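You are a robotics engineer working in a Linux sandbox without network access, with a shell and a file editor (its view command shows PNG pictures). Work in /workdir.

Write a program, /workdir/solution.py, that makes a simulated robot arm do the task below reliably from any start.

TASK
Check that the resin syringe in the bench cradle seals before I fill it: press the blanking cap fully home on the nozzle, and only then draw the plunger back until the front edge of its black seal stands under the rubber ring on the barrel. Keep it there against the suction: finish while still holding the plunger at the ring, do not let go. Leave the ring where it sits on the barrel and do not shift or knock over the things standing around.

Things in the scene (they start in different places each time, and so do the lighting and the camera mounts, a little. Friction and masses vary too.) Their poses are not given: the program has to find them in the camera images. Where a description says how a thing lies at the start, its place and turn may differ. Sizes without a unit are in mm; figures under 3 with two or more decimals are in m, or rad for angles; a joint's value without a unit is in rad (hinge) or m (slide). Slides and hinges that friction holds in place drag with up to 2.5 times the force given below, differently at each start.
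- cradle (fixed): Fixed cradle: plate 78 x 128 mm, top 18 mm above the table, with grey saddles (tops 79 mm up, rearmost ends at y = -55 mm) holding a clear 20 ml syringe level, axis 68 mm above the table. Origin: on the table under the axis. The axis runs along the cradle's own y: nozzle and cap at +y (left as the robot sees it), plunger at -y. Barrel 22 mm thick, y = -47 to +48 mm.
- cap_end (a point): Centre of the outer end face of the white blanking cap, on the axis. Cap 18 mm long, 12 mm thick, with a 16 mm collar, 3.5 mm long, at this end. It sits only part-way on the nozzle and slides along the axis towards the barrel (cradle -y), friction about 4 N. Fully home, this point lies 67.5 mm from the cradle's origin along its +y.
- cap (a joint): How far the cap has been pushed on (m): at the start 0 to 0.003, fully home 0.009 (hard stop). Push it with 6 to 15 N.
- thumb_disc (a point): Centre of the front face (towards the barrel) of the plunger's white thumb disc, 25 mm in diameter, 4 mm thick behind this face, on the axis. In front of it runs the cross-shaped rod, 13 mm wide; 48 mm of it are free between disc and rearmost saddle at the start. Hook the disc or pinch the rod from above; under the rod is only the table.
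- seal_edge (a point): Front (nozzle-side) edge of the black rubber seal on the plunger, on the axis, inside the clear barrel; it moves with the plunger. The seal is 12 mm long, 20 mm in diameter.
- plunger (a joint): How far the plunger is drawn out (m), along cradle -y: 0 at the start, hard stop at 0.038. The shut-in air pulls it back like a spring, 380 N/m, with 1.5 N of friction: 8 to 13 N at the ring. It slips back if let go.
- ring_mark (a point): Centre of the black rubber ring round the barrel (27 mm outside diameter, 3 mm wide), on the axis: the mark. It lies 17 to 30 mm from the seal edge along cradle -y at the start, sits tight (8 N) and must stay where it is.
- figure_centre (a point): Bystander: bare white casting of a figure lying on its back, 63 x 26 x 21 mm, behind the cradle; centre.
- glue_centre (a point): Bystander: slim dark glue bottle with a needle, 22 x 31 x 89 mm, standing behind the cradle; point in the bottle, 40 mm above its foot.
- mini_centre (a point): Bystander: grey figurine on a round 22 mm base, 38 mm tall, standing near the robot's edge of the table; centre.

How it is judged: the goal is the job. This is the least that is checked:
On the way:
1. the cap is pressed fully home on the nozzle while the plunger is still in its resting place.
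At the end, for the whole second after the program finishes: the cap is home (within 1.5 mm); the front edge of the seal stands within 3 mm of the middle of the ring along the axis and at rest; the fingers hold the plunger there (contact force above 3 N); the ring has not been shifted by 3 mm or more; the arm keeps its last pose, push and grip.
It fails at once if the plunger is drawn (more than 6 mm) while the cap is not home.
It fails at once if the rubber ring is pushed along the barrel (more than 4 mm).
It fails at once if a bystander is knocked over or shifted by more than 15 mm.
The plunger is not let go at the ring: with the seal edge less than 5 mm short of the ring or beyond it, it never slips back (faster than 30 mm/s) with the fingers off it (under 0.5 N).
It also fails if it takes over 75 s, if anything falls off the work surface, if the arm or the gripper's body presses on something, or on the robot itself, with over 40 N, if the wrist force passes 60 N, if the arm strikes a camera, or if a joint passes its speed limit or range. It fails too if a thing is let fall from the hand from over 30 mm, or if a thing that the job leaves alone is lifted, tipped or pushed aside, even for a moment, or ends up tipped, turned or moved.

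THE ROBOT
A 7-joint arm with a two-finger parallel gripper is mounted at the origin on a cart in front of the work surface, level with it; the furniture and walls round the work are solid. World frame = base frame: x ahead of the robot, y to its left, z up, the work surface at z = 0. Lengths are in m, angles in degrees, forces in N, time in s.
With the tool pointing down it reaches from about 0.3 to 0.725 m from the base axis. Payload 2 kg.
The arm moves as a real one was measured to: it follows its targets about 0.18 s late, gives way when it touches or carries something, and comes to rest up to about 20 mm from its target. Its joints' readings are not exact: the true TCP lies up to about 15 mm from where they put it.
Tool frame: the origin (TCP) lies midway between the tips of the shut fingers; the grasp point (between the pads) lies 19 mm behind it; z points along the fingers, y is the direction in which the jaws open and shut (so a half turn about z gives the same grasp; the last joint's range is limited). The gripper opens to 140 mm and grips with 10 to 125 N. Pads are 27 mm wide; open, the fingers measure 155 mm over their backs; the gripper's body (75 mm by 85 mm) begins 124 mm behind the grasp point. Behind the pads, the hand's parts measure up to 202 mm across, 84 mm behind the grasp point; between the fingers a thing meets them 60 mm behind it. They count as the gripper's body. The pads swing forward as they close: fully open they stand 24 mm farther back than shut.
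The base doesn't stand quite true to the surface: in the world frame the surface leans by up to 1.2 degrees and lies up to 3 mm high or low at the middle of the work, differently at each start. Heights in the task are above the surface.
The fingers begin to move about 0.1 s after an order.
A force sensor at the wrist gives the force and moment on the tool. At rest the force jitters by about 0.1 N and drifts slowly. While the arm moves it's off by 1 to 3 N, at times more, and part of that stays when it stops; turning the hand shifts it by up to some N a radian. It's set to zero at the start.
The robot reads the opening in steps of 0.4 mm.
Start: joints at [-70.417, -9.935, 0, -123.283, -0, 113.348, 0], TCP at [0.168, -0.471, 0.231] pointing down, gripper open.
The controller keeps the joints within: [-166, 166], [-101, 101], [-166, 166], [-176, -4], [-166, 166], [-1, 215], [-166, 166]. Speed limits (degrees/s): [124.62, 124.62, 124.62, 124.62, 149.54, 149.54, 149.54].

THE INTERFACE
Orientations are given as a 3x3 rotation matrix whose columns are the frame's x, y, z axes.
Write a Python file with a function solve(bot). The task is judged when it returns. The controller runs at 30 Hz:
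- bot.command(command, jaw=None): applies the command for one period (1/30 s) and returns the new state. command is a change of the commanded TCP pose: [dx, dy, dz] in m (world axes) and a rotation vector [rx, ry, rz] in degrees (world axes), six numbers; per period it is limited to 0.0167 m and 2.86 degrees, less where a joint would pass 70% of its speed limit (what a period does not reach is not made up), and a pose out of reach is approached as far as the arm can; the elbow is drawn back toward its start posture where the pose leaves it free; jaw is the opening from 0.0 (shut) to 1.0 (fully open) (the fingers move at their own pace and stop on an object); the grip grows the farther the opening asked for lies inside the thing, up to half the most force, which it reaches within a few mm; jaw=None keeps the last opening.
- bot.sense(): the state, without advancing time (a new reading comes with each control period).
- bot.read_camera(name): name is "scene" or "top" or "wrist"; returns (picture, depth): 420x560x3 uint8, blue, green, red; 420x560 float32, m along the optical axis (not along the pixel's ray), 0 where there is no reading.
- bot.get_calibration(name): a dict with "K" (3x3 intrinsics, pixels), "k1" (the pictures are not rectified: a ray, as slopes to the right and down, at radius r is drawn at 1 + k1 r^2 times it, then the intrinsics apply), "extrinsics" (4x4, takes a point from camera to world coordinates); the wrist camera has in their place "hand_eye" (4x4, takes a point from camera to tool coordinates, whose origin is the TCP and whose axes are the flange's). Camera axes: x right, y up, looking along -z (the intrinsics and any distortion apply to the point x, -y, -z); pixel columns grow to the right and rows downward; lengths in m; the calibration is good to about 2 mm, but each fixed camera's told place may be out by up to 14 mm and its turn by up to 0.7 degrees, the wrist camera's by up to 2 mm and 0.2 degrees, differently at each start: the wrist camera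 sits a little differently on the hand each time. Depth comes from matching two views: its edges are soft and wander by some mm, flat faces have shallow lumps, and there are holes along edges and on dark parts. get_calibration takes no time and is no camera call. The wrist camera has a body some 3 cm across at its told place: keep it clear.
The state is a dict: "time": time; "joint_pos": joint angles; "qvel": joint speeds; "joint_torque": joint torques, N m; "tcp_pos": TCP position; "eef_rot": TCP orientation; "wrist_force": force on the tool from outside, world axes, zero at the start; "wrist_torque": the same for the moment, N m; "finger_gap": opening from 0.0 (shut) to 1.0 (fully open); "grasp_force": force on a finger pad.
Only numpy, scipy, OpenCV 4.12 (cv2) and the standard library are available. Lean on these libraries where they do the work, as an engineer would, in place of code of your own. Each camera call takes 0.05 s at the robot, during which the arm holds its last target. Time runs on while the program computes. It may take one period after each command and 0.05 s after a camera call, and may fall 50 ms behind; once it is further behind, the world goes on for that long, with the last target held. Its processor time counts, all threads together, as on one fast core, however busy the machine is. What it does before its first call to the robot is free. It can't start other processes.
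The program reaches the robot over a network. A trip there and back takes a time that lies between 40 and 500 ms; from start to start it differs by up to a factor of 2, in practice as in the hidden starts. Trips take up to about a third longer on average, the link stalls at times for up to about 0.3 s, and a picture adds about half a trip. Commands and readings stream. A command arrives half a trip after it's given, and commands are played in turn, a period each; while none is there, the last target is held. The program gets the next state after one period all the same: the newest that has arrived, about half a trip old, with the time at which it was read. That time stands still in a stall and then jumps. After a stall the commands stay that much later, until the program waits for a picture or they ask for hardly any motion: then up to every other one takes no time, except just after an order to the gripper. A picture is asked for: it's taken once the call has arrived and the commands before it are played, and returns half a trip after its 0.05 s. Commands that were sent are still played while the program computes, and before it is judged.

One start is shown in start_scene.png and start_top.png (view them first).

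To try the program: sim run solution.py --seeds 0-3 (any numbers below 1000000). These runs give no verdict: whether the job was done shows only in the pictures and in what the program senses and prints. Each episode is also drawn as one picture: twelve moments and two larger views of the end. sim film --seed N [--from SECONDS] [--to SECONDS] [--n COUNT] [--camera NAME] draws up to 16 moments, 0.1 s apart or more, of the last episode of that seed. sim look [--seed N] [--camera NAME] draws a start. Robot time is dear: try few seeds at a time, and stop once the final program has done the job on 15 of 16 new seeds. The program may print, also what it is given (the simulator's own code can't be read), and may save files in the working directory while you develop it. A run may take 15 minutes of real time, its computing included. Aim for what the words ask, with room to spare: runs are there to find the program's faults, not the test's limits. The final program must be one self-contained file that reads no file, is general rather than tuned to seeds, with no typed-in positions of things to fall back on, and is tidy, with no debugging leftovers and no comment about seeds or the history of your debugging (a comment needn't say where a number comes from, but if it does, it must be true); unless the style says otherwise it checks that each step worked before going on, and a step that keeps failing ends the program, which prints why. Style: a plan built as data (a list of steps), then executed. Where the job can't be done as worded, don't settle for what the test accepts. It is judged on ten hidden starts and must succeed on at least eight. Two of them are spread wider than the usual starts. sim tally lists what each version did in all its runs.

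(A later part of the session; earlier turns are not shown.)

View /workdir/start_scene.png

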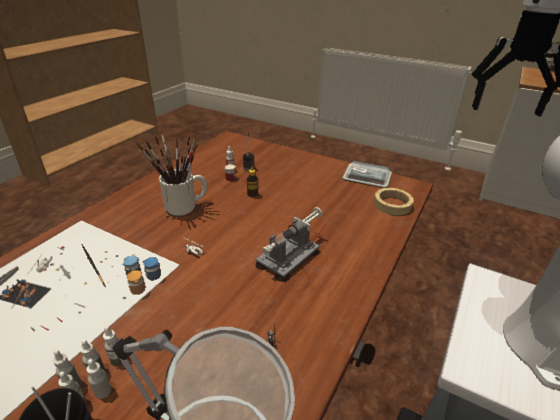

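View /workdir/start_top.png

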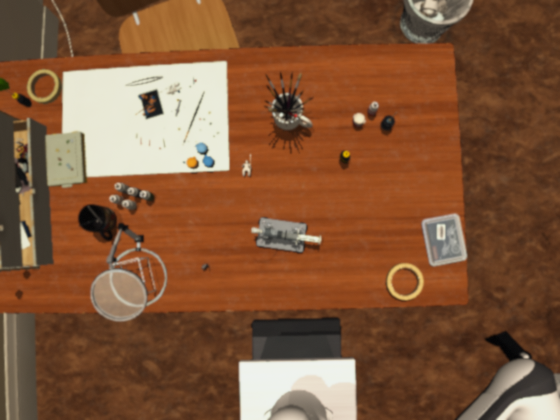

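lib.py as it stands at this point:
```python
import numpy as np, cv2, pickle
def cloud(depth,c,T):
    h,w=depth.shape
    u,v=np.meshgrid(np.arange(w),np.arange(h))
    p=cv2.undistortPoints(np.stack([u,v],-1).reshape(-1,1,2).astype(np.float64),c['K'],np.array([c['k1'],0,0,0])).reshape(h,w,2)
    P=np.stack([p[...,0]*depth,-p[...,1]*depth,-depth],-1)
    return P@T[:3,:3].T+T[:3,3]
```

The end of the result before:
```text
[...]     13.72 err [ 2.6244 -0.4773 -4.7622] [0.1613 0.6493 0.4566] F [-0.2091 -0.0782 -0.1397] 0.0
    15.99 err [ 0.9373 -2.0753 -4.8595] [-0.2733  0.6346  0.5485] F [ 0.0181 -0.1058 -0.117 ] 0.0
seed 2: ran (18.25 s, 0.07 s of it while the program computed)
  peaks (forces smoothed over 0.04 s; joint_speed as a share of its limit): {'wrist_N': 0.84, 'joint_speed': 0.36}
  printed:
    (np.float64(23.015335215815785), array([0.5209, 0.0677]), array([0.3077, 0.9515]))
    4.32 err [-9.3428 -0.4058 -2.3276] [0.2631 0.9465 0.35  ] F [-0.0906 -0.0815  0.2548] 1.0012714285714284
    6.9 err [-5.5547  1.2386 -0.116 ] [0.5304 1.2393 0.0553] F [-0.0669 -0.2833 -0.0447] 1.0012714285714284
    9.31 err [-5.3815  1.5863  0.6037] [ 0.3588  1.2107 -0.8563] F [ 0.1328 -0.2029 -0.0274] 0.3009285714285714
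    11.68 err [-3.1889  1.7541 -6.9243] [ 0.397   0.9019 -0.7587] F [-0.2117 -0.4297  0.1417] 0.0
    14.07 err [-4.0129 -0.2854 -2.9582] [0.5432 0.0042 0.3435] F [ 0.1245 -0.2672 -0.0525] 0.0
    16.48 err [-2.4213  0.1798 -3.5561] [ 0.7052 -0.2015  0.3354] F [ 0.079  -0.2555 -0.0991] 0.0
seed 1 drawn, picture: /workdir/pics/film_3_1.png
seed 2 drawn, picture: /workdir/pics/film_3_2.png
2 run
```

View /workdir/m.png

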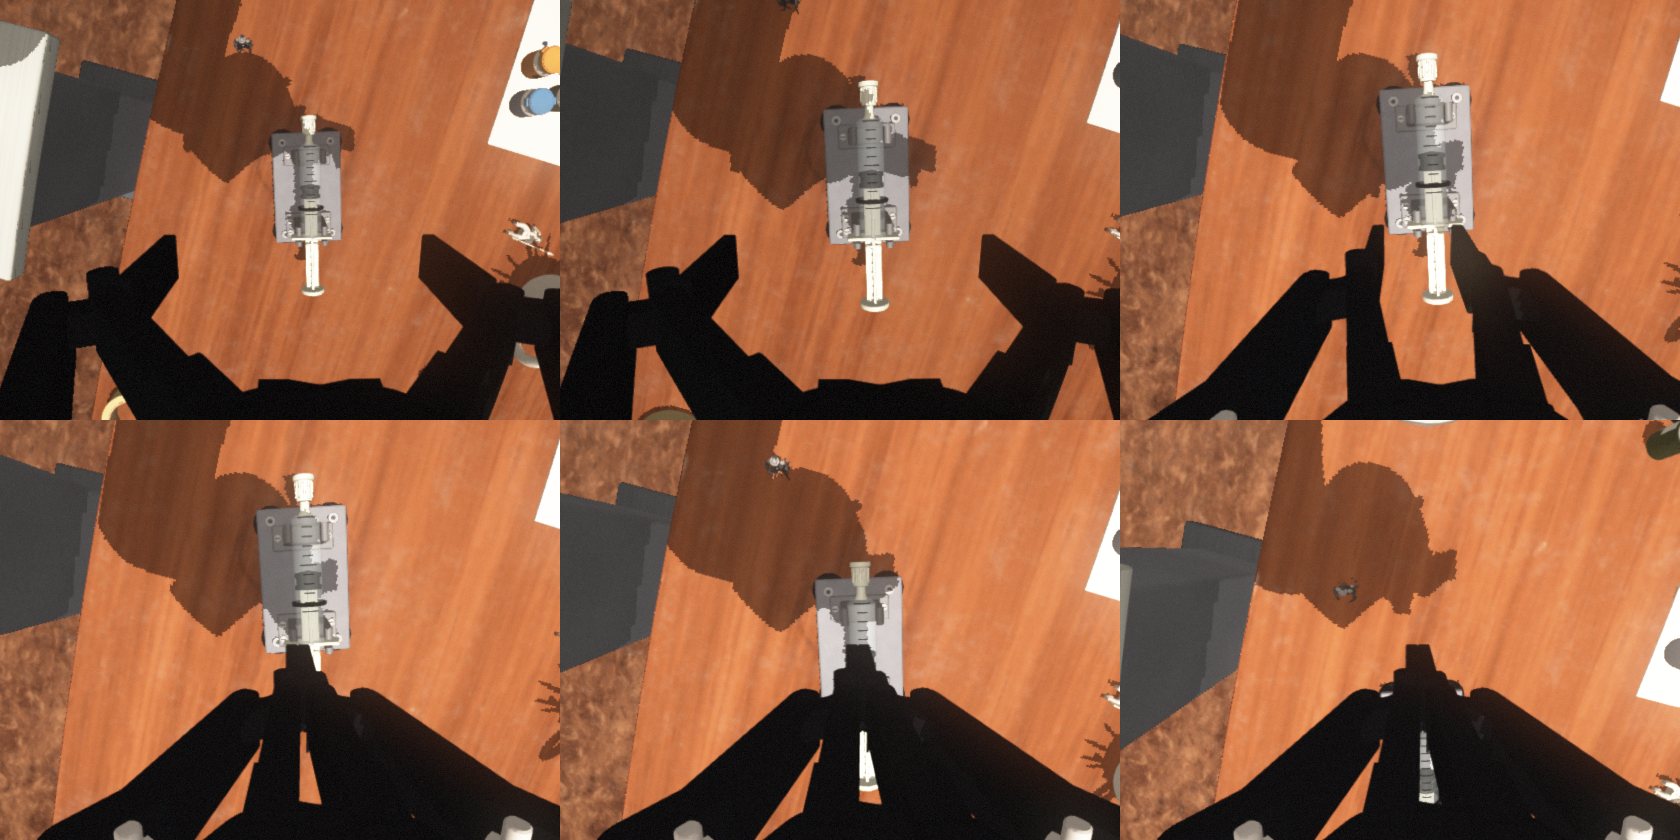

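```bash
cd /workdir; python3 -c "
from lib import *
o=[]
for f in (0,1):
    D=pickle.load(open(f'd/p1_{f}.pkl','rb'))
    im,d,s=D['shots'][2]; c=D['cal']
    T=np.eye(4);T[:3,:3]=s['eef_rot'];T[:3,3]=s['tcp_pos']; P=cloud(d,c,T@c['hand_eye'])
    z=cv2.applyColorMap(np.clip((P[...,2]+0.02)/0.12*255,0,255).astype(np.uint8),cv2.COLORMAP_TURBO); z[d==0]=0
    o+=[im[40:320,250:365],z[40:320,250:365]]
cv2.imwrite('m.png',cv2.resize(np.hstack(o),None,fx=4,fy=4,interpolation=cv2.INTER_CUBIC))"
```

View /workdir/m.png

View /workdir/pics/film_3_1.png

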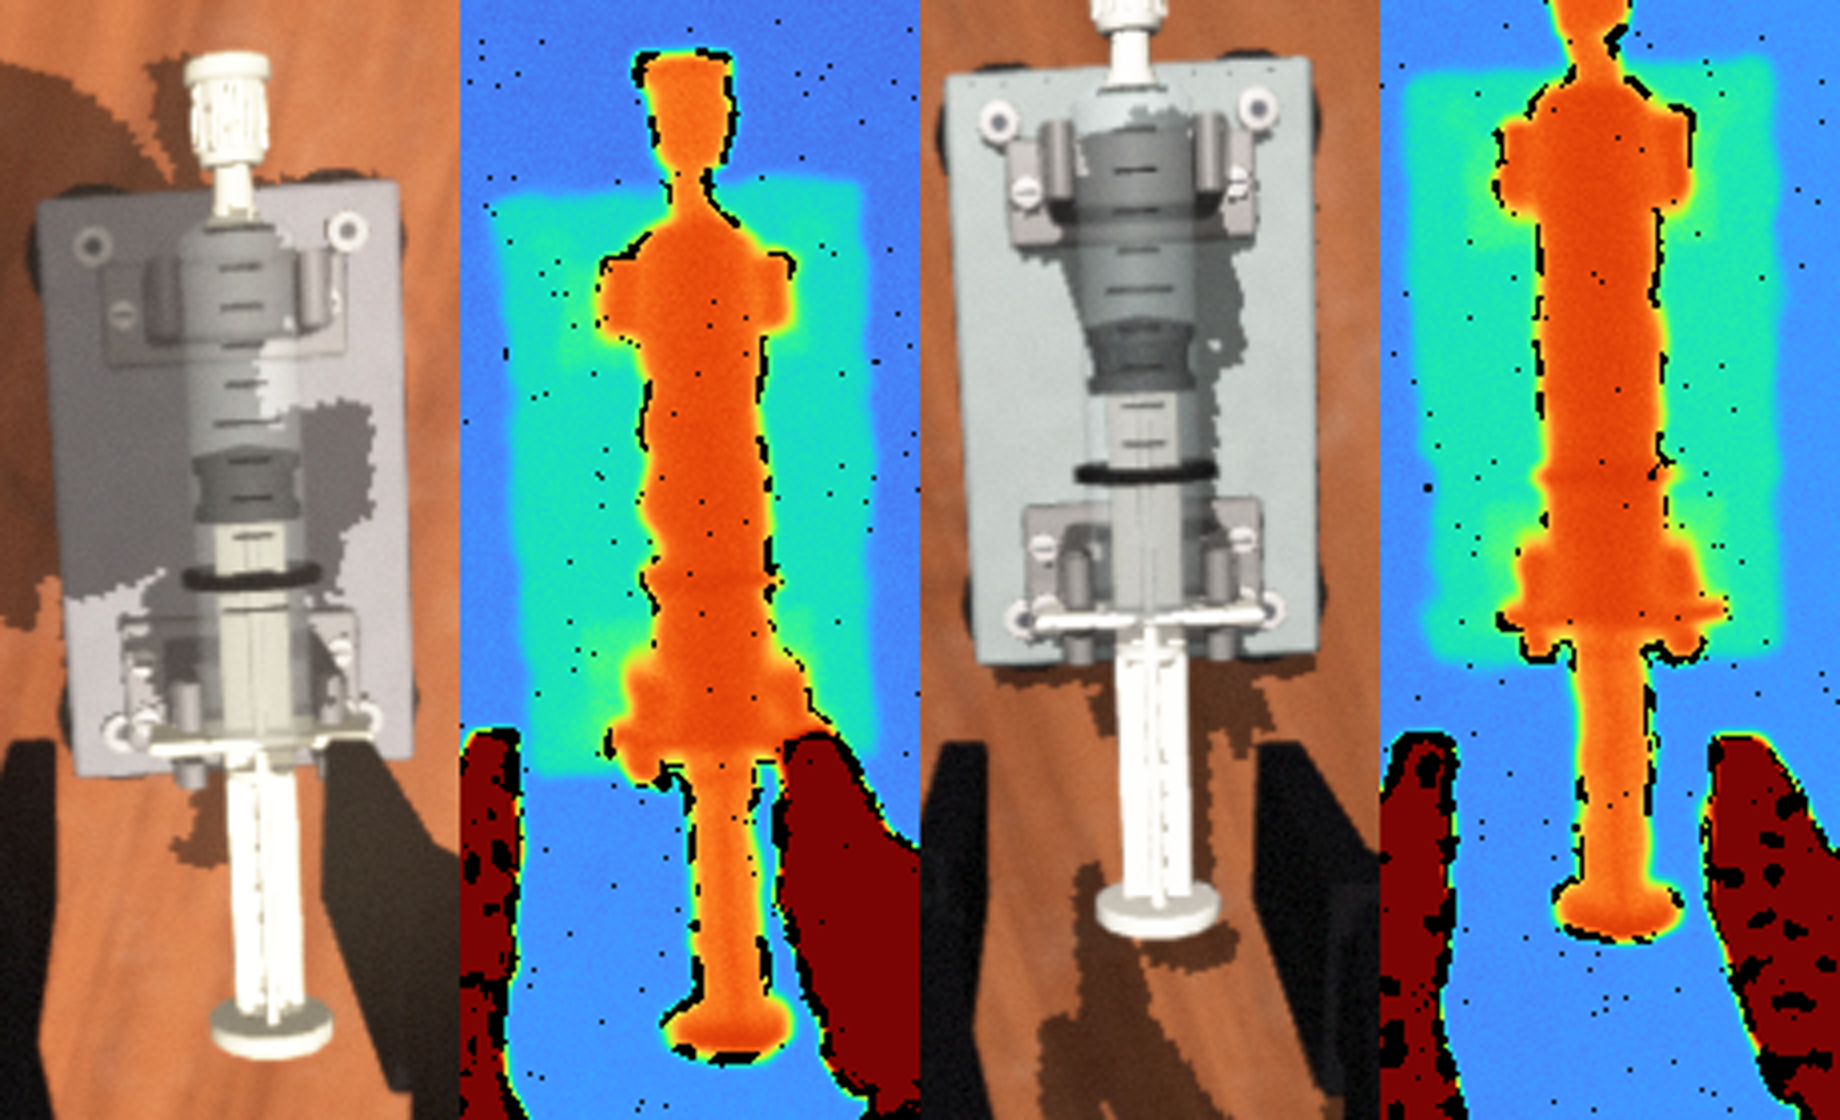

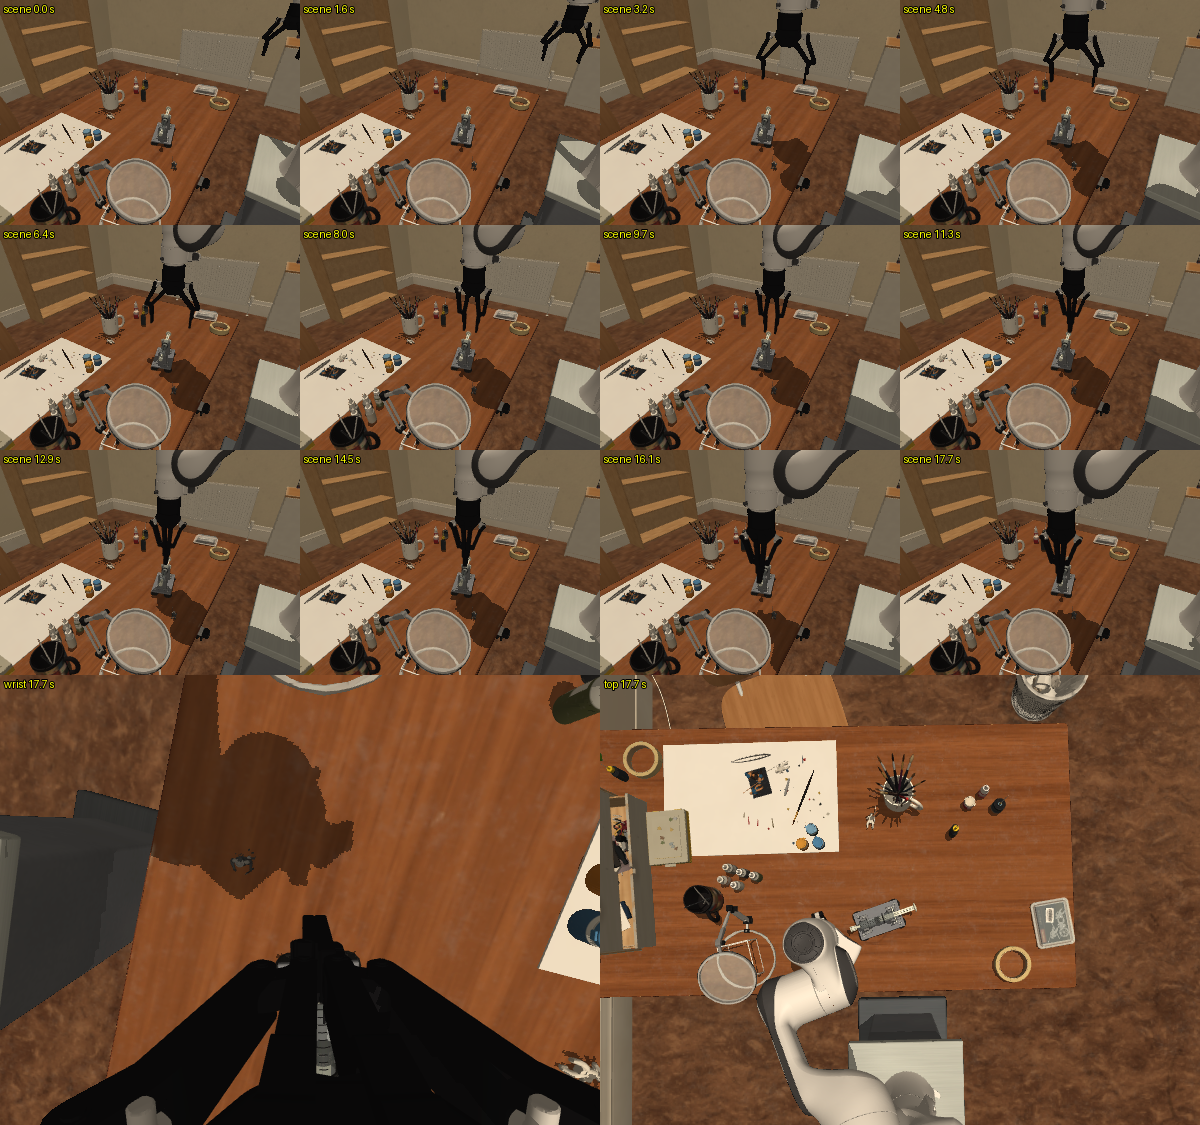

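```bash
cd /workdir; cat > a1.py <<'E'
from lib import *
np.set_printoptions(precision=2,suppress=True,linewidth=200)
outs=[]
for f in (0,1):
  D=pickle.load(open(f'd/p1_{f}.pkl','rb')); c=D['cal']
  for k in (0,1,2):
    im,d,s=D['shots'][k]
    T=np.eye(4);T[:3,:3]=s['eef_rot'];T[:3,3]=s['tcp_pos']; T=T@c['hand_eye']; P=cloud(d,c,T)
    ctr=P[150,300]
    m=(d>0)&(abs(P[...,2])<0.025)&(np.linalg.norm(P[...,:2]-ctr[:2],axis=-1)<0.17)
    q=P[m]; A=np.c_[q[:,:2],np.ones(len(q))]; w=np.ones(len(q),bool)
    for t in (0.01,0.005,0.003,0.003):
        co=np.linalg.lstsq(A[w],q[w,2],rcond=None)[0]; w=abs(A@co-q[:,2])<t
    H=P[...,2]-P[...,:2]@co[:2]-co[2]
    m=(d>0)&(H>0.055)&(H<0.088)&(np.linalg.norm(P[...,:2]-ctr[:2],axis=-1)<0.17)
    n,l,st,_=cv2.connectedComponentsWithStats(m.astype(np.uint8)); m=l==1+np.argmax(st[1:,4])
    az=np.r_[-co[:2],1];az/=np.linalg.norm(az)
    q=P[m]; o=q.mean(0); ay=np.linalg.eigh(np.cov(q.T))[1][:,2]; ay-=az*(ay@az); ay/=np.linalg.norm(ay)*np.sign(ay[1]); ax=np.cross(ay,az)
    o[2]=o[:2]@co[:2]+co[2]; R=np.c_[ax,ay,az]; L=(q-o)@R
    y0=np.percentile(L[:,1],0.2); o=o+ay*(y0+0.107); LL=(P-o)@R
    sel=(d>0)&(abs(LL[...,0])<0.003)&(abs(LL[...,1])<0.03); sel2=(d>0)&(abs(abs(LL[...,0])-0.03)<0.004)&(abs(LL[...,1])<0.02)
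    print(f,k,'tilt',np.degrees(co[:2]),'o',o*1e3,'yaw',np.degrees(np.arctan2(-ay[0],ay[1])),'top',np.median(LL[sel][:,2])*1e3,'plate',np.median(LL[sel2][:,2])*1e3,'cam',(T[:3,3]-o)@R*1e3, 'res',np.std((A@co-P[(d>0)&(abs(P[...,2])<0.025)&(np.linalg.norm(P[...,:2]-ctr[:2],axis=-1)<0.17)][:,2])[w])*1e3)
    if k==0: continue
    for z in (0.018,0.070):
        X,Y=np.meshgrid(np.arange(-45,45,.2),np.arange(90,-115,-.2))
        W=np.stack([X/1e3,Y/1e3,np.full_like(X,z)],-1)@R.T+o; C=(W-T[:3,3])@T[:3,:3]
        a=np.stack([C[...,0],-C[...,1]],-1)/-C[...,2:]; a*=1+c['k1']*(a**2).sum(-1,keepdims=True); uv=(a*c['K'][0,0]+c['K'][:2,2]).astype(np.float32)
        r=cv2.remap(im,uv[...,0],uv[...,1],cv2.INTER_CUBIC)
        for y in range(-110,90,10):
            cv2.line(r,(0,(90-y)*5),(20,(90-y)*5),(0,255,0)); cv2.putText(r,str(y),(20,(90-y)*5+4),0,.4,(0,255,0))
        cv2.line(r,(225,0),(225,1025),(0,0,255))
        if k==2 or (f==1 and k==1): outs.append(r)
cv2.imwrite('m.png',np.hstack(outs[:4]))
D=pickle.load(open('d/p1_0.pkl','rb'))
for s,p,R in D['log'][80:250:4]: print(round(s['time'],2),p*1e3,(s['tcp_pos']-p)*1e3,s['wrist_force'])
E
python3 a1.py
```

View /workdir/m.png

```text
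0 0 tilt [-0.2  -1.36] o [498.8   48.69   0.51] yaw 18.272730141914934 top 372.8507016018754 plate 355.90110230271677 cam [-24.46  59.56 442.38] res 0.9127632140494247
0 1 tilt [-0.16 -1.25] o [498.78  50.03   0.62] yaw 18.31119666936227 top 286.87581452821286 plate 282.13904101262676 cam [-19.64  39.34 364.49] res 0.8188065259563831
0 2 tilt [-0.18 -1.22] o [497.54  52.6    0.38] yaw 18.468176424105348 top 80.07194917121218 plate 18.21541173011575 cam [-18.44  23.13 344.75] res 0.8044649031971326
1 0 tilt [ 1.05 -0.49] o [521.48  63.62   3.33] yaw -16.46306416604527 top 363.87343542711 plate 367.289467656231 cam [ -7.65  39.62 438.03] res 0.9096061750960599
1 1 tilt [ 1.06 -0.38] o [521.16  66.51   2.89] yaw -16.198455792927426 top 78.16715513435479 plate 18.064972516901523 cam [ -3.7   19.76 360.96] res 0.8236032931039219
1 2 tilt [ 1.05 -0.36] o [521.12  67.48   2.59] yaw -16.166841649517732 top 78.25523799201304 plate 18.06200153961087 cam [ -3.36   5.07 341.61] res 0.8081264673919204
3.06 [484.25  30.67 220.27] [-42.26 -50.12   0.43] [-0.05 -0.03 -0.38]
3.2 [490.47  40.49 220.09] [-34.12 -36.26  -0.09] [ 0.91  0.52 -0.63]
3.33 [493.26  44.89 220.  ] [-25.98 -23.92  -0.59] [-0.18  0.52 -0.66]
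3.47 [493.38  45.08 220.  ] [-17.63 -11.48  -1.29] [0.36 0.43 0.09]
3.59 [493.38  45.08 220.  ] [-12.32  -3.2   -2.14] [ 0.4   0.81 -0.63]
3.73 [493.38  45.08 220.  ] [-9.8   0.29 -2.72] [ 0.42  0.67 -0.42]
3.86 [493.38  45.08 220.  ] [-9.09 -0.15 -2.73] [ 0.02  0.36 -0.26]
4.0 [493.38  45.08 220.  ] [-9.06 -1.   -2.54] [-0.02  0.24 -0.12]
4.13 [493.38  45.08 220.  ] [-9.11 -1.02 -2.3 ] [-0.01  0.19 -0.23]
4.26 [493.38  45.08 220.  ] [-9.27 -0.76 -2.24] [-0.01  0.07 -0.11]
4.67 [493.4   45.04 219.82] [-9.56 -0.47 -2.09] [-0.18  0.02 -0.17]
4.83 [493.66  44.07 215.8 ] [-9.85  0.75  1.75] [ 0.01  0.37 -0.21]
4.94 [494.22  42.07 207.5 ] [-10.39   2.72   9.99] [ 0.15  0.33 -0.01]
5.09 [494.97  39.36 196.24] [-10.13   4.8   20.51] [-0.33  0.26  0.41]
5.22 [495.83  36.25 183.33] [-8.54  6.84 29.77] [0.09 0.66 0.65]
5.35 [496.71  33.06 170.09] [-7.47  8.16 35.18] [-0.06 -0.32  0.41]
5.49 [497.52  30.1  157.84] [-6.89  8.05 34.75] [0.27 0.22 0.06]
5.62 [498.19  27.71 147.9 ] [-6.73  7.24 31.  ] [-0.28  0.38  0.05]
5.76 [498.61  26.18 141.57] [-6.5   5.64 23.92] [-0.16  0.33 -0.3 ]
5.89 [498.71  25.8  140.  ] [-6.12  3.35 13.74] [-0.2   0.23 -0.6 ]
6.0 [498.71  25.8  140.  ] [-5.82  1.7   6.32] [-0.57 -0.47 -0.08]
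6.16 [498.71  25.8  140.  ] [-5.68  0.52  0.22] [ 0.17  0.1  -0.61]
6.28 [498.71  25.8  140.  ] [-5.49  0.49 -0.48] [-0.23  0.11 -0.  ]
6.41 [498.71  25.8  140.  ] [-5.34  0.82 -0.36] [-0.36  0.14  0.06]
6.53 [498.71  25.8  140.  ] [-5.31  1.   -0.29] [-0.17  0.25 -0.17]
6.69 [498.71  25.8  140.  ] [-5.27  0.96 -0.17] [-0.03  0.27  0.18]
6.82 [498.71  25.8  140.  ] [-5.2   0.89 -0.07] [-0.04  0.23 -0.07]
7.23 [498.82  25.4  139.44] [-5.28  1.34  0.66] [ 0.04  0.09 -0.02]
7.38 [499.26  23.81 137.24] [-5.72  2.99  2.86] [-0.08  0.29 -0.03]
7.5 [499.93  21.4  133.91] [-6.35  5.2   6.22] [-0.03  0.36 -0.19]
7.64 [500.71  18.58 130.  ] [-6.83  7.02  9.75] [-0.03  0.11  0.02]
7.77 [501.49  15.75 126.09] [-7.15  8.05 11.81] [0.07 0.06 0.47]
7.89 [502.16  13.34 122.76] [-7.23  8.01 11.85] [ 0.05  0.14 -0.06]
8.03 [502.6   11.75 120.56] [-6.93  6.49  9.52] [-0.22  0.33  0.02]
8.17 [502.71  11.35 120.  ] [-6.27  4.15  6.01] [ 0.19  0.05 -0.15]
8.29 [502.71  11.35 120.  ] [-5.69  2.22  2.94] [-0.36  0.11  0.2 ]
8.44 [502.71  11.35 120.  ] [-5.31  1.    0.84] [-0.14  0.18 -0.3 ]
8.56 [502.71  11.35 120.  ] [-5.23  0.94  0.5 ] [-0.16 -0.02 -0.08]
8.7 [502.71  11.35 120.  ] [-5.16  1.21  0.54] [-0.2   0.22  0.06]
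8.84 [502.71  11.35 120.  ] [-5.16  1.33  0.54] [-0.1   0.2   0.15]
8.96 [502.71  11.35 120.  ] [-5.15  1.32  0.56] [-0.28  0.26 -0.  ]
9.11 [502.71  11.35 120.  ] [-5.15  1.27  0.56] [-0.05  0.02  0.02]
9.53 [502.71  11.35 120.28] [-5.15  1.31  0.3 ] [-0.14  0.07  0.02]
```

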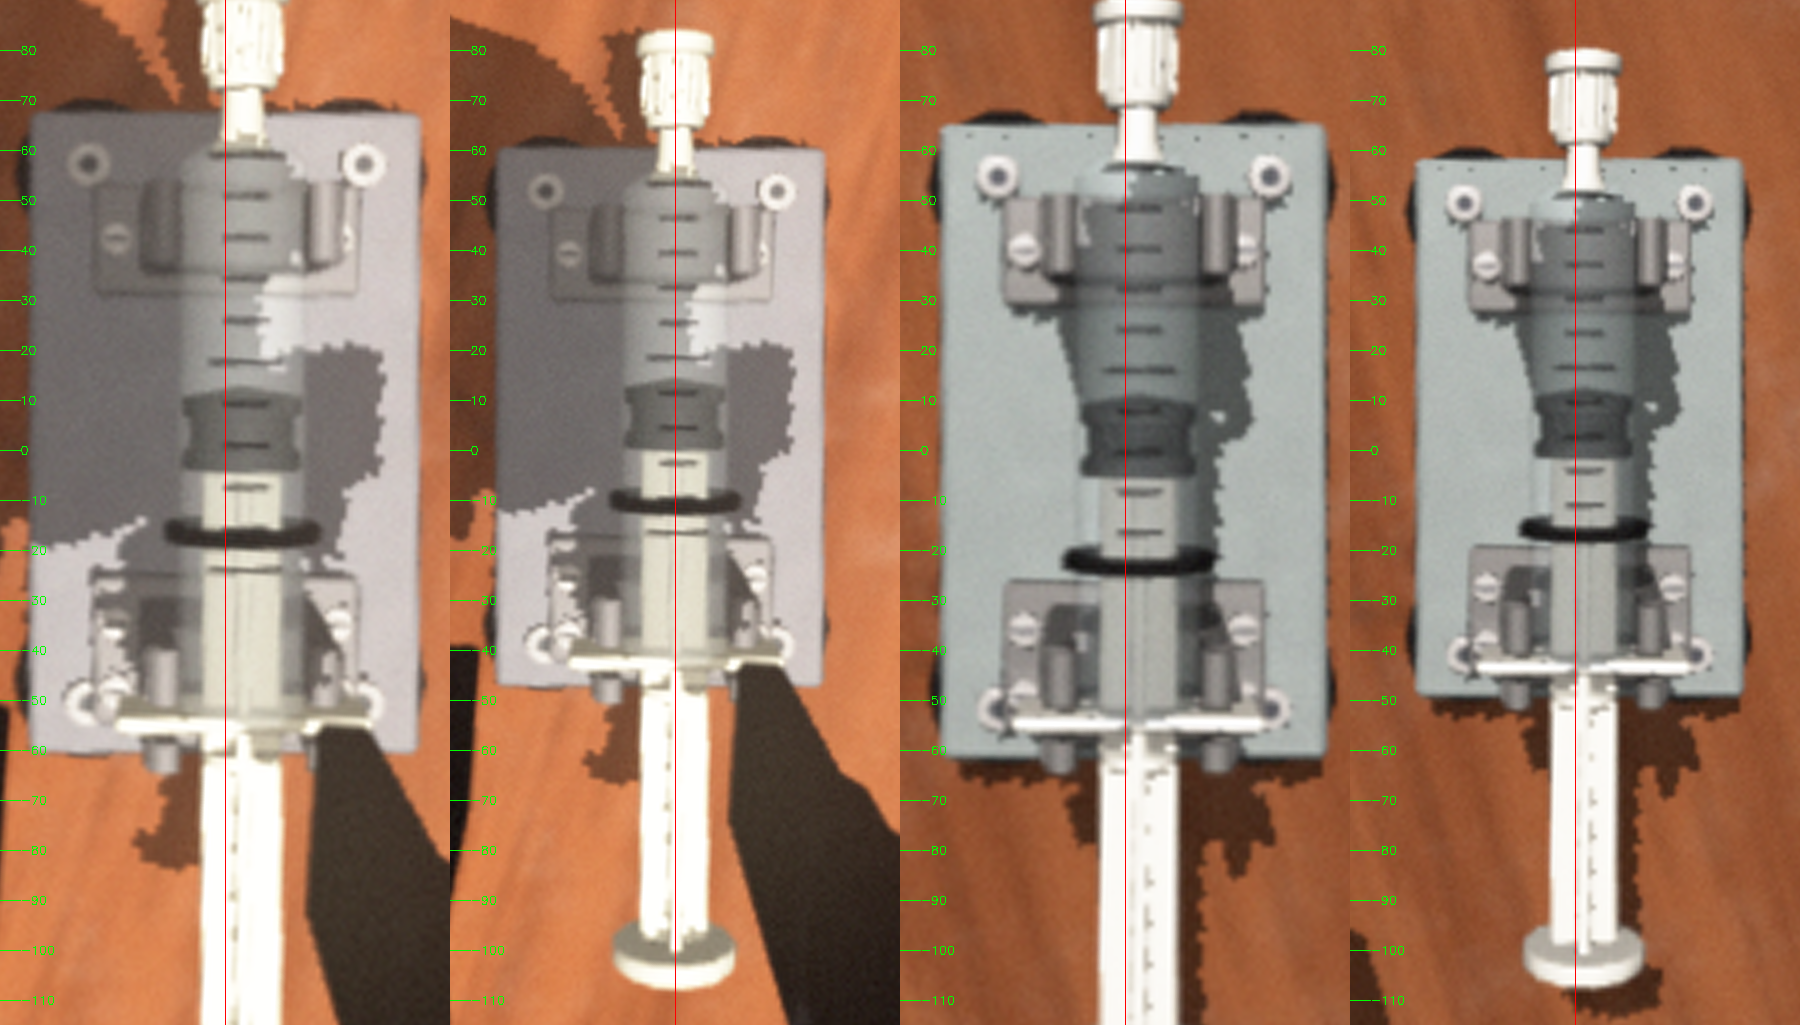

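```bash
cd /workdir; cat > solution.py <<'E'
"""Seal check of a syringe: press the cap home, then draw the plunger to the ring and hold it.

The top camera finds the cradle roughly; everything finer is measured with the wrist camera.
The hand points down throughout, with its jaws across the syringe and its camera on the cap's side,
so the camera looks straight at the seal and the ring while the fingers hold the rod.

Lengths are in m, forces in N. Cradle frame: y along the syringe towards the cap, z up from the table.
"""
from collections import deque
from dataclasses import dataclass, field
from typing import Callable

import cv2
import numpy as np
from scipy import ndimage
from scipy.spatial.transform import Rotation

# Syringe, in the cradle frame
AXIS_Z = 0.068
CAP_HOME_Y = 0.0675
CAP_TRAVEL = 0.009
CAP_RADIUS = 0.008
DISC_BACK_Y = -0.107
DISC_RADIUS = 0.0125
ROD_WIDTH = 0.013
SEAL_LENGTH = 0.012
SEAL_RADIUS = 0.010
RING_WIDTH = 0.003
RING_RADIUS = 0.0135
PLUNGER_TRAVEL = 0.038

# Robot
PERIOD = 1 / 30
LAG_TICKS = 11              # from giving a command to reading its effect
JAW_SPAN = 0.140
PAD_HALF_WIDTH = 0.0135
HAND_IN_CRADLE = np.array([[0.0, -1, 0], [-1, 0, 0], [0, 0, -1]])

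# Places of the TCP in the cradle frame, and how the work is done
WORK_Z = AXIS_Z - 0.012
CLEAR_Z = 0.120
BEFORE_CAP_Y = CAP_HOME_Y + CAP_TRAVEL + PAD_HALF_WIDTH + 0.012
GRIP_Y = -0.082
PRESS_FORCE = 12.5
BUMP_FORCE = 8.0
PULL_FORCE_LIMIT = 28.0
RING_TOLERANCE = 0.0008
PROFILE_STEP = 0.0002


class StepFailed(Exception):
    """A step's check did not hold; the message says why."""


def require(condition, reason):
    if not condition:
        raise StepFailed(reason)


def mm(length):
    return f"{length * 1000:.1f} mm"


def limited(vector, length):
    return vector * min(1.0, length / max(np.linalg.norm(vector), 1e-12))


def turn_between(start, end):
    return Rotation.from_matrix(end @ start.T).as_rotvec()


@dataclass
class Frame:
    origin: np.ndarray
    axes: np.ndarray

    def to_world(self, points):
        return np.asarray(points) @ self.axes.T + self.origin

    def to_local(self, points):
        return (np.asarray(points) - self.origin) @ self.axes


# ---------------------------------------------------------------- arm

class Arm:
    """Keeps the commanded pose and steers it until the measured pose is the wanted one."""

    def __init__(self, bot):
        self.bot = bot
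        self.state = bot.sense()
        self.commanded = Frame(self.position.copy(), self.rotation.copy())
        self.in_flight = deque([np.zeros(6)] * LAG_TICKS, maxlen=LAG_TICKS)

    @property
    def position(self):
        return self.state["tcp_pos"]

    @property
    def rotation(self):
        return self.state["eef_rot"]

    @property
    def force(self):
        return self.state["wrist_force"]

    @property
    def gap(self):
        return self.state["finger_gap"] * JAW_SPAN

    def tick(self, shift=np.zeros(3), turn=np.zeros(3), gap=None):
        jaw = None if gap is None else gap / JAW_SPAN
        self.state = self.bot.command(np.r_[shift, np.degrees(turn)], jaw)
        self.commanded = Frame(self.commanded.origin + shift,
                               Rotation.from_rotvec(turn).as_matrix() @ self.commanded.axes)
        self.in_flight.append(np.r_[shift, turn])

    def hold(self, seconds, gap=None):
        """Stands still; returns the mean wrist force over the last third of a second."""
        forces = []
        for _ in range(round(seconds / PERIOD)):
            self.tick(gap=gap)
            forces.append(self.force)
        return np.mean(forces[-10:], axis=0)

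    def error(self, position, rotation):
        return np.r_[position - self.position, turn_between(self.rotation, rotation)]

    def correction(self, position, rotation, gain=2.5):
        """One period's shift and turn towards a pose, allowing for commands that do not show yet."""
        step = gain * PERIOD * (self.error(position, rotation) - np.sum(self.in_flight, axis=0))
        return limited(step[:3], 0.03 * PERIOD), limited(step[3:], 0.1 * PERIOD)

    def glide(self, shift, turn, speed, gap=None, guard=None):
        """Moves the commanded pose smoothly by a shift and a turn."""
        seconds = 0.35 + max(np.linalg.norm(shift) / speed, np.linalg.norm(turn) / 0.5)
        phase = np.linspace(0, 1, round(seconds / PERIOD) + 1)
        for share in np.diff(phase ** 2 * (3 - 2 * phase)):
            self.tick(shift * share, turn * share, gap)
            if guard:
                guard()

    def settle(self, position, rotation, tolerance, guard=None, seconds=3.0):
        """Works off what the joints' friction leaves over; returns the distance that remains."""
        for _ in range(round(seconds / PERIOD)):
            error = self.error(position, rotation)
            if np.linalg.norm(error[:3]) < tolerance and np.linalg.norm(error[3:]) < 10 * tolerance:
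                break
            self.tick(*self.correction(position, rotation))
            if guard:
                guard()
        return np.linalg.norm(position - self.position)

    def force_guard(self, limit, what):
        """A check that fails once the wrist force has changed by more than the limit."""
        unloaded = self.force.copy()

        def guard():
            change = np.linalg.norm(self.force - unloaded)
            require(change < limit, f"{what} ({change:.0f} N)")
        return guard


# ---------------------------------------------------------------- cameras

class Camera:
    def __init__(self, bot, name):
        self.bot, self.name = bot, name
        calibration = bot.get_calibration(name)
        self.matrix = np.asarray(calibration["K"], float)
        self.distortion = np.array([calibration["k1"], 0.0, 0.0, 0.0])
        self.on_hand = "hand_eye" in calibration
        mount = np.asarray(calibration["hand_eye" if self.on_hand else "extrinsics"])
        self.mount = Frame(mount[:3, 3], mount[:3, :3] * [1, -1, -1])       # OpenCV's camera axes
        pixels = np.mgrid[:420, :560][::-1].transpose(1, 2, 0).astype(np.float32)
        slopes = cv2.undistortPoints(pixels.reshape(-1, 1, 2), self.matrix, self.distortion)
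        self.rays = np.dstack([slopes.reshape(420, 560, 2), np.ones((420, 560))])

    def shoot(self):
        picture, depth = self.bot.read_camera(self.name)
        pose = self.mount
        if self.on_hand:
            state = self.bot.sense()
            hand = Frame(state["tcp_pos"], state["eef_rot"])
            pose = Frame(hand.to_world(pose.origin), hand.axes @ pose.axes)
        return Shot(self, pose, picture.astype(np.float32), depth)


@dataclass
class Shot:
    camera: Camera
    pose: Frame
    picture: np.ndarray
    depth: np.ndarray

    def cloud(self):
        """The world point of each pixel, NaN where there is no depth."""
        depth = np.where(self.depth > 0, self.depth, np.nan)
        return self.pose.to_world(self.camera.rays * depth[..., None])

    def colours(self, cradle, xs, ys, z):
        """The picture on a level grid in the cradle frame; rows follow ys, columns xs."""
        grid = np.stack(np.broadcast_arrays(xs[None, :], ys[:, None], z), axis=-1)
        points = self.pose.to_local(cradle.to_world(grid)).reshape(-1, 3)
        pixels = cv2.projectPoints(points, np.zeros(3), np.zeros(3),
                                   self.camera.matrix, self.camera.distortion)[0]
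        pixels = pixels.reshape(len(ys), len(xs), 2).astype(np.float32)
        return cv2.remap(self.picture, pixels, None, cv2.INTER_LINEAR)


# ---------------------------------------------------------------- perception

def fit_table(points):
    """The plane that most of the low points lie on, as a frame with z along its normal."""
    points = points[np.abs(points[:, 2]) < 0.045][::7]
    require(len(points) > 300, "the table is not in view")
    design = np.c_[points[:, :2], np.ones(len(points))]
    plane = np.array([0, 0, np.median(points[:, 2])])
    for band in (0.014, 0.010, 0.006, 0.004, 0.004):
        near = np.abs(design @ plane - points[:, 2]) < band
        plane = np.linalg.lstsq(design[near], points[near, 2], rcond=None)[0]
    normal = np.r_[-plane[:2], 1]
    return Frame(np.r_[0, 0, plane[2]], Rotation.align_vectors([normal], [[0, 0, 1]])[0].as_matrix())


def find_syringe(cloud, region, lowest, highest):
    """The cradle frame, from the long narrow ridge that the syringe makes above the table."""
    table = fit_table(cloud[region])
    points = table.to_local(cloud)
    raised = region & (points[..., 2] > lowest) & (points[..., 2] < highest)
    labels, _ = ndimage.label(ndimage.binary_closing(raised, iterations=2))
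    ridges = []
    for label in np.flatnonzero(np.bincount(labels[raised]) > 100):
        ridge = points[raised & (labels == label), :2]
        along = np.linalg.eigh(np.cov(ridge.T))[1][:, 1]
        along *= np.sign(along[1])
        across = np.array([along[1], -along[0]])
        back, front = np.percentile(ridge @ along, [0.3, 99.7])
        if label and 0.12 < front - back < 0.22 and np.std(ridge @ across) < 0.016:
            middle = across * np.mean(ridge @ across) + along * (back - DISC_BACK_Y)
            axes = np.array([[*across, 0], [*along, 0], [0, 0, 1]]).T
            ridges.append((len(ridge), Frame(table.to_world([*middle, 0]), table.axes @ axes)))
    require(ridges, "no syringe in view")
    return max(ridges, key=lambda ridge: ridge[0])[1]


def samples(length):
    return round(length / PROFILE_STEP)


def white_end(shot, cradle, inside_y, outside_y, z):
    """The y at which a white part on the axis ends against the table."""
    ys = np.linspace(inside_y, outside_y, samples(abs(outside_y - inside_y)) + 1)
    blue = shot.colours(cradle, np.linspace(-0.002, 0.002, 5), ys, z)[..., 0].mean(axis=1)
    fall = -ndimage.gaussian_filter1d(blue, samples(0.0006), order=1)
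    peaks = (fall == ndimage.maximum_filter1d(fall, samples(0.003))) & (fall > 0.5 * fall.max())
    require(fall.max() > 1.0, "an end of the syringe does not show against the table")
    return ys[np.flatnonzero(peaks)[-1]]


def find_ring(shot, cradle):
    """The y of the ring's middle: the darkest band across the barrel."""
    ys = np.arange(-0.036, 0.002, PROFILE_STEP)
    xs = np.linspace(-0.008, 0.008, 17)
    grey = shot.colours(cradle, xs, ys, AXIS_Z + 0.9 * RING_RADIUS).mean(axis=(1, 2))
    band = ndimage.uniform_filter1d(grey, samples(RING_WIDTH))
    darkest = np.argmin(band)
    require(band[darkest] < 0.6 * np.median(grey), "the ring does not show")
    return ys[darkest]


def find_seal_edge(shot, cradle):
    """The y of the seal's front edge.

    That edge is faint and ends up hidden by the ring, so it is reckoned from the seal's back edge,
    where a long dark stretch meets the white rod.
    """
    ys = np.arange(-0.046, 0.020, PROFILE_STEP)
    xs = np.linspace(-0.006, 0.006, 13)
    grey = shot.colours(cradle, xs, ys, AXIS_Z + 0.7 * SEAL_RADIUS).mean(axis=2)
    profile = np.percentile(grey, 85, axis=1)       # looks past the printed scale
    white, dark, blur = samples(0.002), samples(0.008), samples(0.0006)
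    edges = np.arange(white + blur, len(ys) - dark - blur)
    contrast = [profile[i - blur - white:i - blur].mean() / (profile[i + blur:i + blur + dark].max() + 1)
                for i in edges]
    require(max(contrast) > 1.25, "the seal does not show")
    rough = edges[np.argmax(contrast)]
    near = slice(rough - white, rough + white)
    slope = ndimage.gaussian_filter1d(profile, blur, order=1)
    return ys[near][np.argmin(slope[near])] + SEAL_LENGTH


# ---------------------------------------------------------------- steps

class Job:
    """The robot, and what is known of the scene so far."""

    def __init__(self, bot):
        self.top = Camera(bot, "top")
        self.wrist = Camera(bot, "wrist")
        self.arm = Arm(bot)
        self.cradle = None
        self.cap_end_y = None
        self.to_draw = None     # from the seal's front edge to the middle of the ring

    @property
    def hand_rotation(self):
        return self.cradle.axes @ HAND_IN_CRADLE

    @property
    def tcp(self):
        return self.cradle.to_local(self.arm.position)


def find_cradle(job):
    cloud = job.top.shoot().cloud()
    in_reach = (cloud[..., 0] > 0.28) & (cloud[..., 0] < 0.78) & (np.abs(cloud[..., 1]) < 0.36)
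    job.cradle = find_syringe(cloud, in_reach, 0.038, 0.11)


def move(job, y, z, gap=None, speed=0.12, tolerance=None):
    """Takes the TCP to a point in the cradle's middle plane; closely only if a tolerance is given."""
    arm = job.arm
    position, rotation = job.cradle.to_world([0, y, z]), job.hand_rotation
    guard = arm.force_guard(BUMP_FORCE, "the hand met something on its way")
    error = arm.error(position, rotation)
    arm.glide(error[:3], error[3:], speed, gap, guard)
    for _ in range(LAG_TICKS):
        arm.tick()
        guard()
    off = arm.settle(position, rotation, tolerance or 0.012, guard)
    require(off < 2.5 * (tolerance or 0.012), f"the hand stays {mm(off)} from its place")


def locate_cradle(job):
    """Finds the cradle anew with the wrist camera; returns the shot."""
    job.arm.hold(0.4)
    shot = job.wrist.shoot()
    cloud = shot.cloud()
    nearby = np.linalg.norm(job.cradle.to_local(cloud)[..., :2], axis=-1) < 0.18
    job.cradle = find_syringe(cloud, nearby, 0.055, 0.092)
    return shot


def measure_syringe(job):
    """Fixes the cradle frame on the resting thumb disc and measures cap, seal and ring in it."""
    shot = locate_cradle(job)
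    disc_y = white_end(shot, job.cradle, DISC_BACK_Y + 0.008, DISC_BACK_Y - 0.010, AXIS_Z + DISC_RADIUS)
    job.cradle = Frame(job.cradle.to_world([0, disc_y - DISC_BACK_Y, 0]), job.cradle.axes)
    job.cap_end_y = white_end(shot, job.cradle, CAP_HOME_Y - 0.008, CAP_HOME_Y + 0.018, AXIS_Z + CAP_RADIUS)
    job.to_draw = find_seal_edge(shot, job.cradle) - find_ring(shot, job.cradle)
    print(f"cap {mm(job.cap_end_y - CAP_HOME_Y)} from home, seal edge {mm(job.to_draw)} from the ring")
    require(-0.004 < job.cap_end_y - CAP_HOME_Y < CAP_TRAVEL + 0.004, "the cap is not where it can be")
    require(0.014 < job.to_draw < 0.033, "the ring is not where it can be")


def press_cap(job):
    """Pushes the cap with the side of the shut fingers until it stands still under the full force."""
    arm, axis = job.arm, job.cradle.axes[:, 1]
    unloaded = arm.hold(0.5)
    forces, places = deque(maxlen=15), deque(maxlen=15)
    for _ in range(round(12 / PERIOD)):
        forces.append((arm.force - unloaded) @ axis)
        places.append(job.tcp[1])
        if len(forces) == forces.maxlen and min(forces) > PRESS_FORCE - 1.2 and np.ptp(places) < 0.0003:
            break
        require(job.tcp[1] > CAP_HOME_Y + PAD_HALF_WIDTH - 0.010, "the fingers missed the cap")
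        shift, turn = arm.correction(job.cradle.to_world([0, job.tcp[1], WORK_Z]), job.hand_rotation, gain=1.0)
        speed = np.clip(0.0012 * (PRESS_FORCE - forces[-1]), -0.010, 0.010)
        arm.tick(shift - axis * (shift @ axis + speed * PERIOD), turn)
    else:
        raise StepFailed("the cap did not come to rest under the pressing force")
    print(f"cap pressed with {np.mean(forces):.1f} N")


def back_off(job):
    """Takes the push off the cap and leaves room to rise."""
    axis = job.cradle.axes[:, 1]
    ahead = BEFORE_CAP_Y - job.cradle.to_local(job.arm.commanded.origin)[1]
    job.arm.glide(axis * ahead, np.zeros(3), 0.06)
    job.arm.hold(LAG_TICKS * PERIOD)
    require(job.tcp[1] > job.cap_end_y + PAD_HALF_WIDTH, "the fingers are still at the cap")


def confirm_cap_home(job):
    measure_syringe(job)
    require(job.cap_end_y - CAP_HOME_Y < 0.0035, "the cap is not home")


def grip_rod(job):
    job.arm.hold(1.2, gap=0.0)
    require(abs(job.arm.gap - ROD_WIDTH) < 0.004 and job.arm.state["grasp_force"] > 10,
            f"the fingers do not hold the rod (gap {mm(job.arm.gap)})")


def draw_plunger(job):
    """Draws in ever shorter pulls, looking after each how far the seal's edge is from the ring."""
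    arm, axis = job.arm, job.cradle.axes[:, 1]
    guard = arm.force_guard(PULL_FORCE_LIMIT, "the plunger resists too much")
    start_y = job.tcp[1]
    pull = job.to_draw - 0.003
    for _ in range(8):
        goal_y = job.tcp[1] - pull
        require(start_y - goal_y < PLUNGER_TRAVEL + 0.008, "the rod slips in the fingers")
        for _ in range(round(7 / PERIOD)):
            left = job.tcp[1] - goal_y
            if left * np.sign(pull) < 0.0004:
                break
            speed = np.sign(pull) * np.clip(1.2 * abs(left), 0.002, 0.015)
            arm.tick(-axis * speed * PERIOD)
            guard()
        arm.hold(0.7)
        shot = job.wrist.shoot()
        job.to_draw = find_seal_edge(shot, job.cradle) - find_ring(shot, job.cradle)
        print(f"seal edge {mm(job.to_draw)} from the ring")
        if abs(job.to_draw) < RING_TOLERANCE:
            return
        pull = job.to_draw
    raise StepFailed(f"the seal edge stays {mm(job.to_draw)} from the ring")


def confirm_holding(job):
    job.arm.hold(1.0)
    shot = job.wrist.shoot()
    job.to_draw = find_seal_edge(shot, job.cradle) - find_ring(shot, job.cradle)
    print(f"holding with the seal edge {mm(job.to_draw)} from the ring")
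    require(abs(job.to_draw) < 2 * RING_TOLERANCE, "the plunger did not stay at the ring")
    require(job.arm.state["grasp_force"] > 10, "the grip is lost")


# ---------------------------------------------------------------- plan

@dataclass
class Step:
    name: str
    action: Callable
    arguments: dict = field(default_factory=dict)
    retry_from: str = None      # where to go on after a failure; by default at the step itself
    tries: int = 3


PLAN = [
    Step("find the cradle", find_cradle),
    Step("go high over the cradle", move, dict(y=-0.055, z=0.20, gap=0.10, speed=0.22)),
    Step("locate the cradle", locate_cradle),
    Step("go to the close view", move, dict(y=-0.070, z=0.135, gap=0.065)),
    Step("measure the syringe", measure_syringe),
    Step("go over the cap's end", move, dict(y=BEFORE_CAP_Y, z=CLEAR_Z, gap=0.0, tolerance=0.004)),
    Step("lower before the cap", move, dict(y=BEFORE_CAP_Y, z=WORK_Z, speed=0.06, tolerance=0.002)),
    Step("press the cap home", press_cap),
    Step("back off the cap", back_off),
    Step("rise from the cap", move, dict(y=BEFORE_CAP_Y, z=0.135)),
    Step("return to the close view", move, dict(y=-0.070, z=0.135, gap=0.065)),
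    Step("confirm the cap is home", confirm_cap_home, retry_from="go over the cap's end"),
    Step("go over the rod", move, dict(y=GRIP_Y, z=0.105, gap=0.036, tolerance=0.003)),
    Step("lower round the rod", move, dict(y=GRIP_Y, z=WORK_Z, speed=0.06, tolerance=0.0015)),
    Step("grip the rod", grip_rod),
    Step("draw the plunger to the ring", draw_plunger),
    Step("confirm the hold", confirm_holding, retry_from="draw the plunger to the ring"),
]


def solve(bot):
    job = Job(bot)
    names = [step.name for step in PLAN]
    failures = dict.fromkeys(names, 0)
    index = 0
    while index < len(PLAN):
        step = PLAN[index]
        try:
            step.action(job, **step.arguments)
            index += 1
        except StepFailed as reason:
            failures[step.name] += 1
            if failures[step.name] == step.tries:
                print(f"Giving up at '{step.name}': {reason}")
                return
            print(f"'{step.name}' failed: {reason}; trying again")
            index = names.index(step.retry_from or step.name)
    print("Done: the cap is home and the plunger is held at the ring.")
E
cat > wrap.py <<'E'

import pickle as _pk, os as _os
_solve=solve
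class _Bot:
    def __init__(s,b): s.b=b; s.log=[]; s.shots=[]; s.cal={}; s.step=''; s.job=None
    def command(s,c,jaw=None):
        r=s.b.command(c,jaw); s.log.append((s.step,np.array(c),jaw,r)); return r
    def sense(s): return s.b.sense()
    def get_calibration(s,n): s.cal[n]=s.b.get_calibration(n); return s.cal[n]
    def read_camera(s,n):
        r=s.b.read_camera(n); s.shots.append([s.step,n,r,s.b.sense(),None]); return r
def solve(bot):
    b=_Bot(bot); times=[]
    for st in PLAN:
        def mk(f,name):
            def g(job,**k):
                b.step=name; times.append((name,round(bot.sense()['time'],1)))
                try: return f(job,**k)
                finally:
                    for sh in b.shots:
                        if sh[4] is None and job.cradle is not None: sh[4]=(job.cradle.origin,job.cradle.axes)
            return g
        if not hasattr(st,'_a'): st._a=st.action
        st.action=mk(st._a,st.name)
    try: _solve(b)
    finally:
        k=len([f for f in _os.listdir('d') if f.startswith('r_')])
        print('log',k,[t for n,t in times])
        _pk.dump(dict(log=b.log,shots=b.shots,cal=b.cal,times=times),open(f'd/r_{k}.pkl','wb'))
E
cat > off.py <<'E'
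import pickle,numpy as np,solution as S
class B:
    def __init__(s,cal): s.cal=cal
    def get_calibration(s,n): return s.cal[n]
    def read_camera(s,n): return s.pic
    def sense(s): return s.s
    def command(s,c,j): return s.s
if __name__=='__main__':
  for f in (0,1):
    D=pickle.load(open(f'd/p1_{f}.pkl','rb')); b=B({'top':D['top'][1],'wrist':D['cal']}); b.s=D['shots'][0][2]
    j=S.Job(b); b.pic=D['top'][0]; S.find_cradle(j); print(j.cradle.origin,j.cradle.axes[:,1])
    for k in range(3):
        b.pic=D['shots'][k][:2]; b.s=D['shots'][k][2]; S.measure_syringe(j); print(j.cradle.origin,j.cradle.axes[:,1])
E
time python3 off.py
```

```text
[ 0.4807927   0.08563648 -0.00702671] [-0.27645836  0.9609393   0.01290079]
cap 11.2 mm from home, seal edge 22.0 mm from the ring
[4.96682541e-01 5.25981324e-02 4.33221655e-04] [-0.31344546  0.94936387 -0.02145214]
cap 10.8 mm from home, seal edge 22.0 mm from the ring
[0.49612882 0.05574693 0.0005127 ] [-0.31403671  0.94920055 -0.0199813 ]
cap 11.0 mm from home, seal edge 22.2 mm from the ring
[4.95551616e-01 5.63306163e-02 3.19761451e-04] [-0.31682109  0.9482884  -0.01932619]
[0.52654921 0.08616517 0.00494476] [0.30020409 0.95363504 0.02139437]
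cap 7.6 mm from home, seal edge 26.2 mm from the ring
[0.52402426 0.06704404 0.0033591 ] [ 0.28340794  0.95899506 -0.00289939]
cap 7.4 mm from home, seal edge 26.2 mm from the ring
[0.52373577 0.0702033  0.00292197] [ 0.27901775  0.96028502 -0.00132902]
cap 7.4 mm from home, seal edge 26.4 mm from the ring
[0.52353569 0.0707497  0.0026221 ] [ 0.27844695  0.96045108 -0.00101211]

real	0m3.529s
user	0m1.972s
sys	0m2.017s
```

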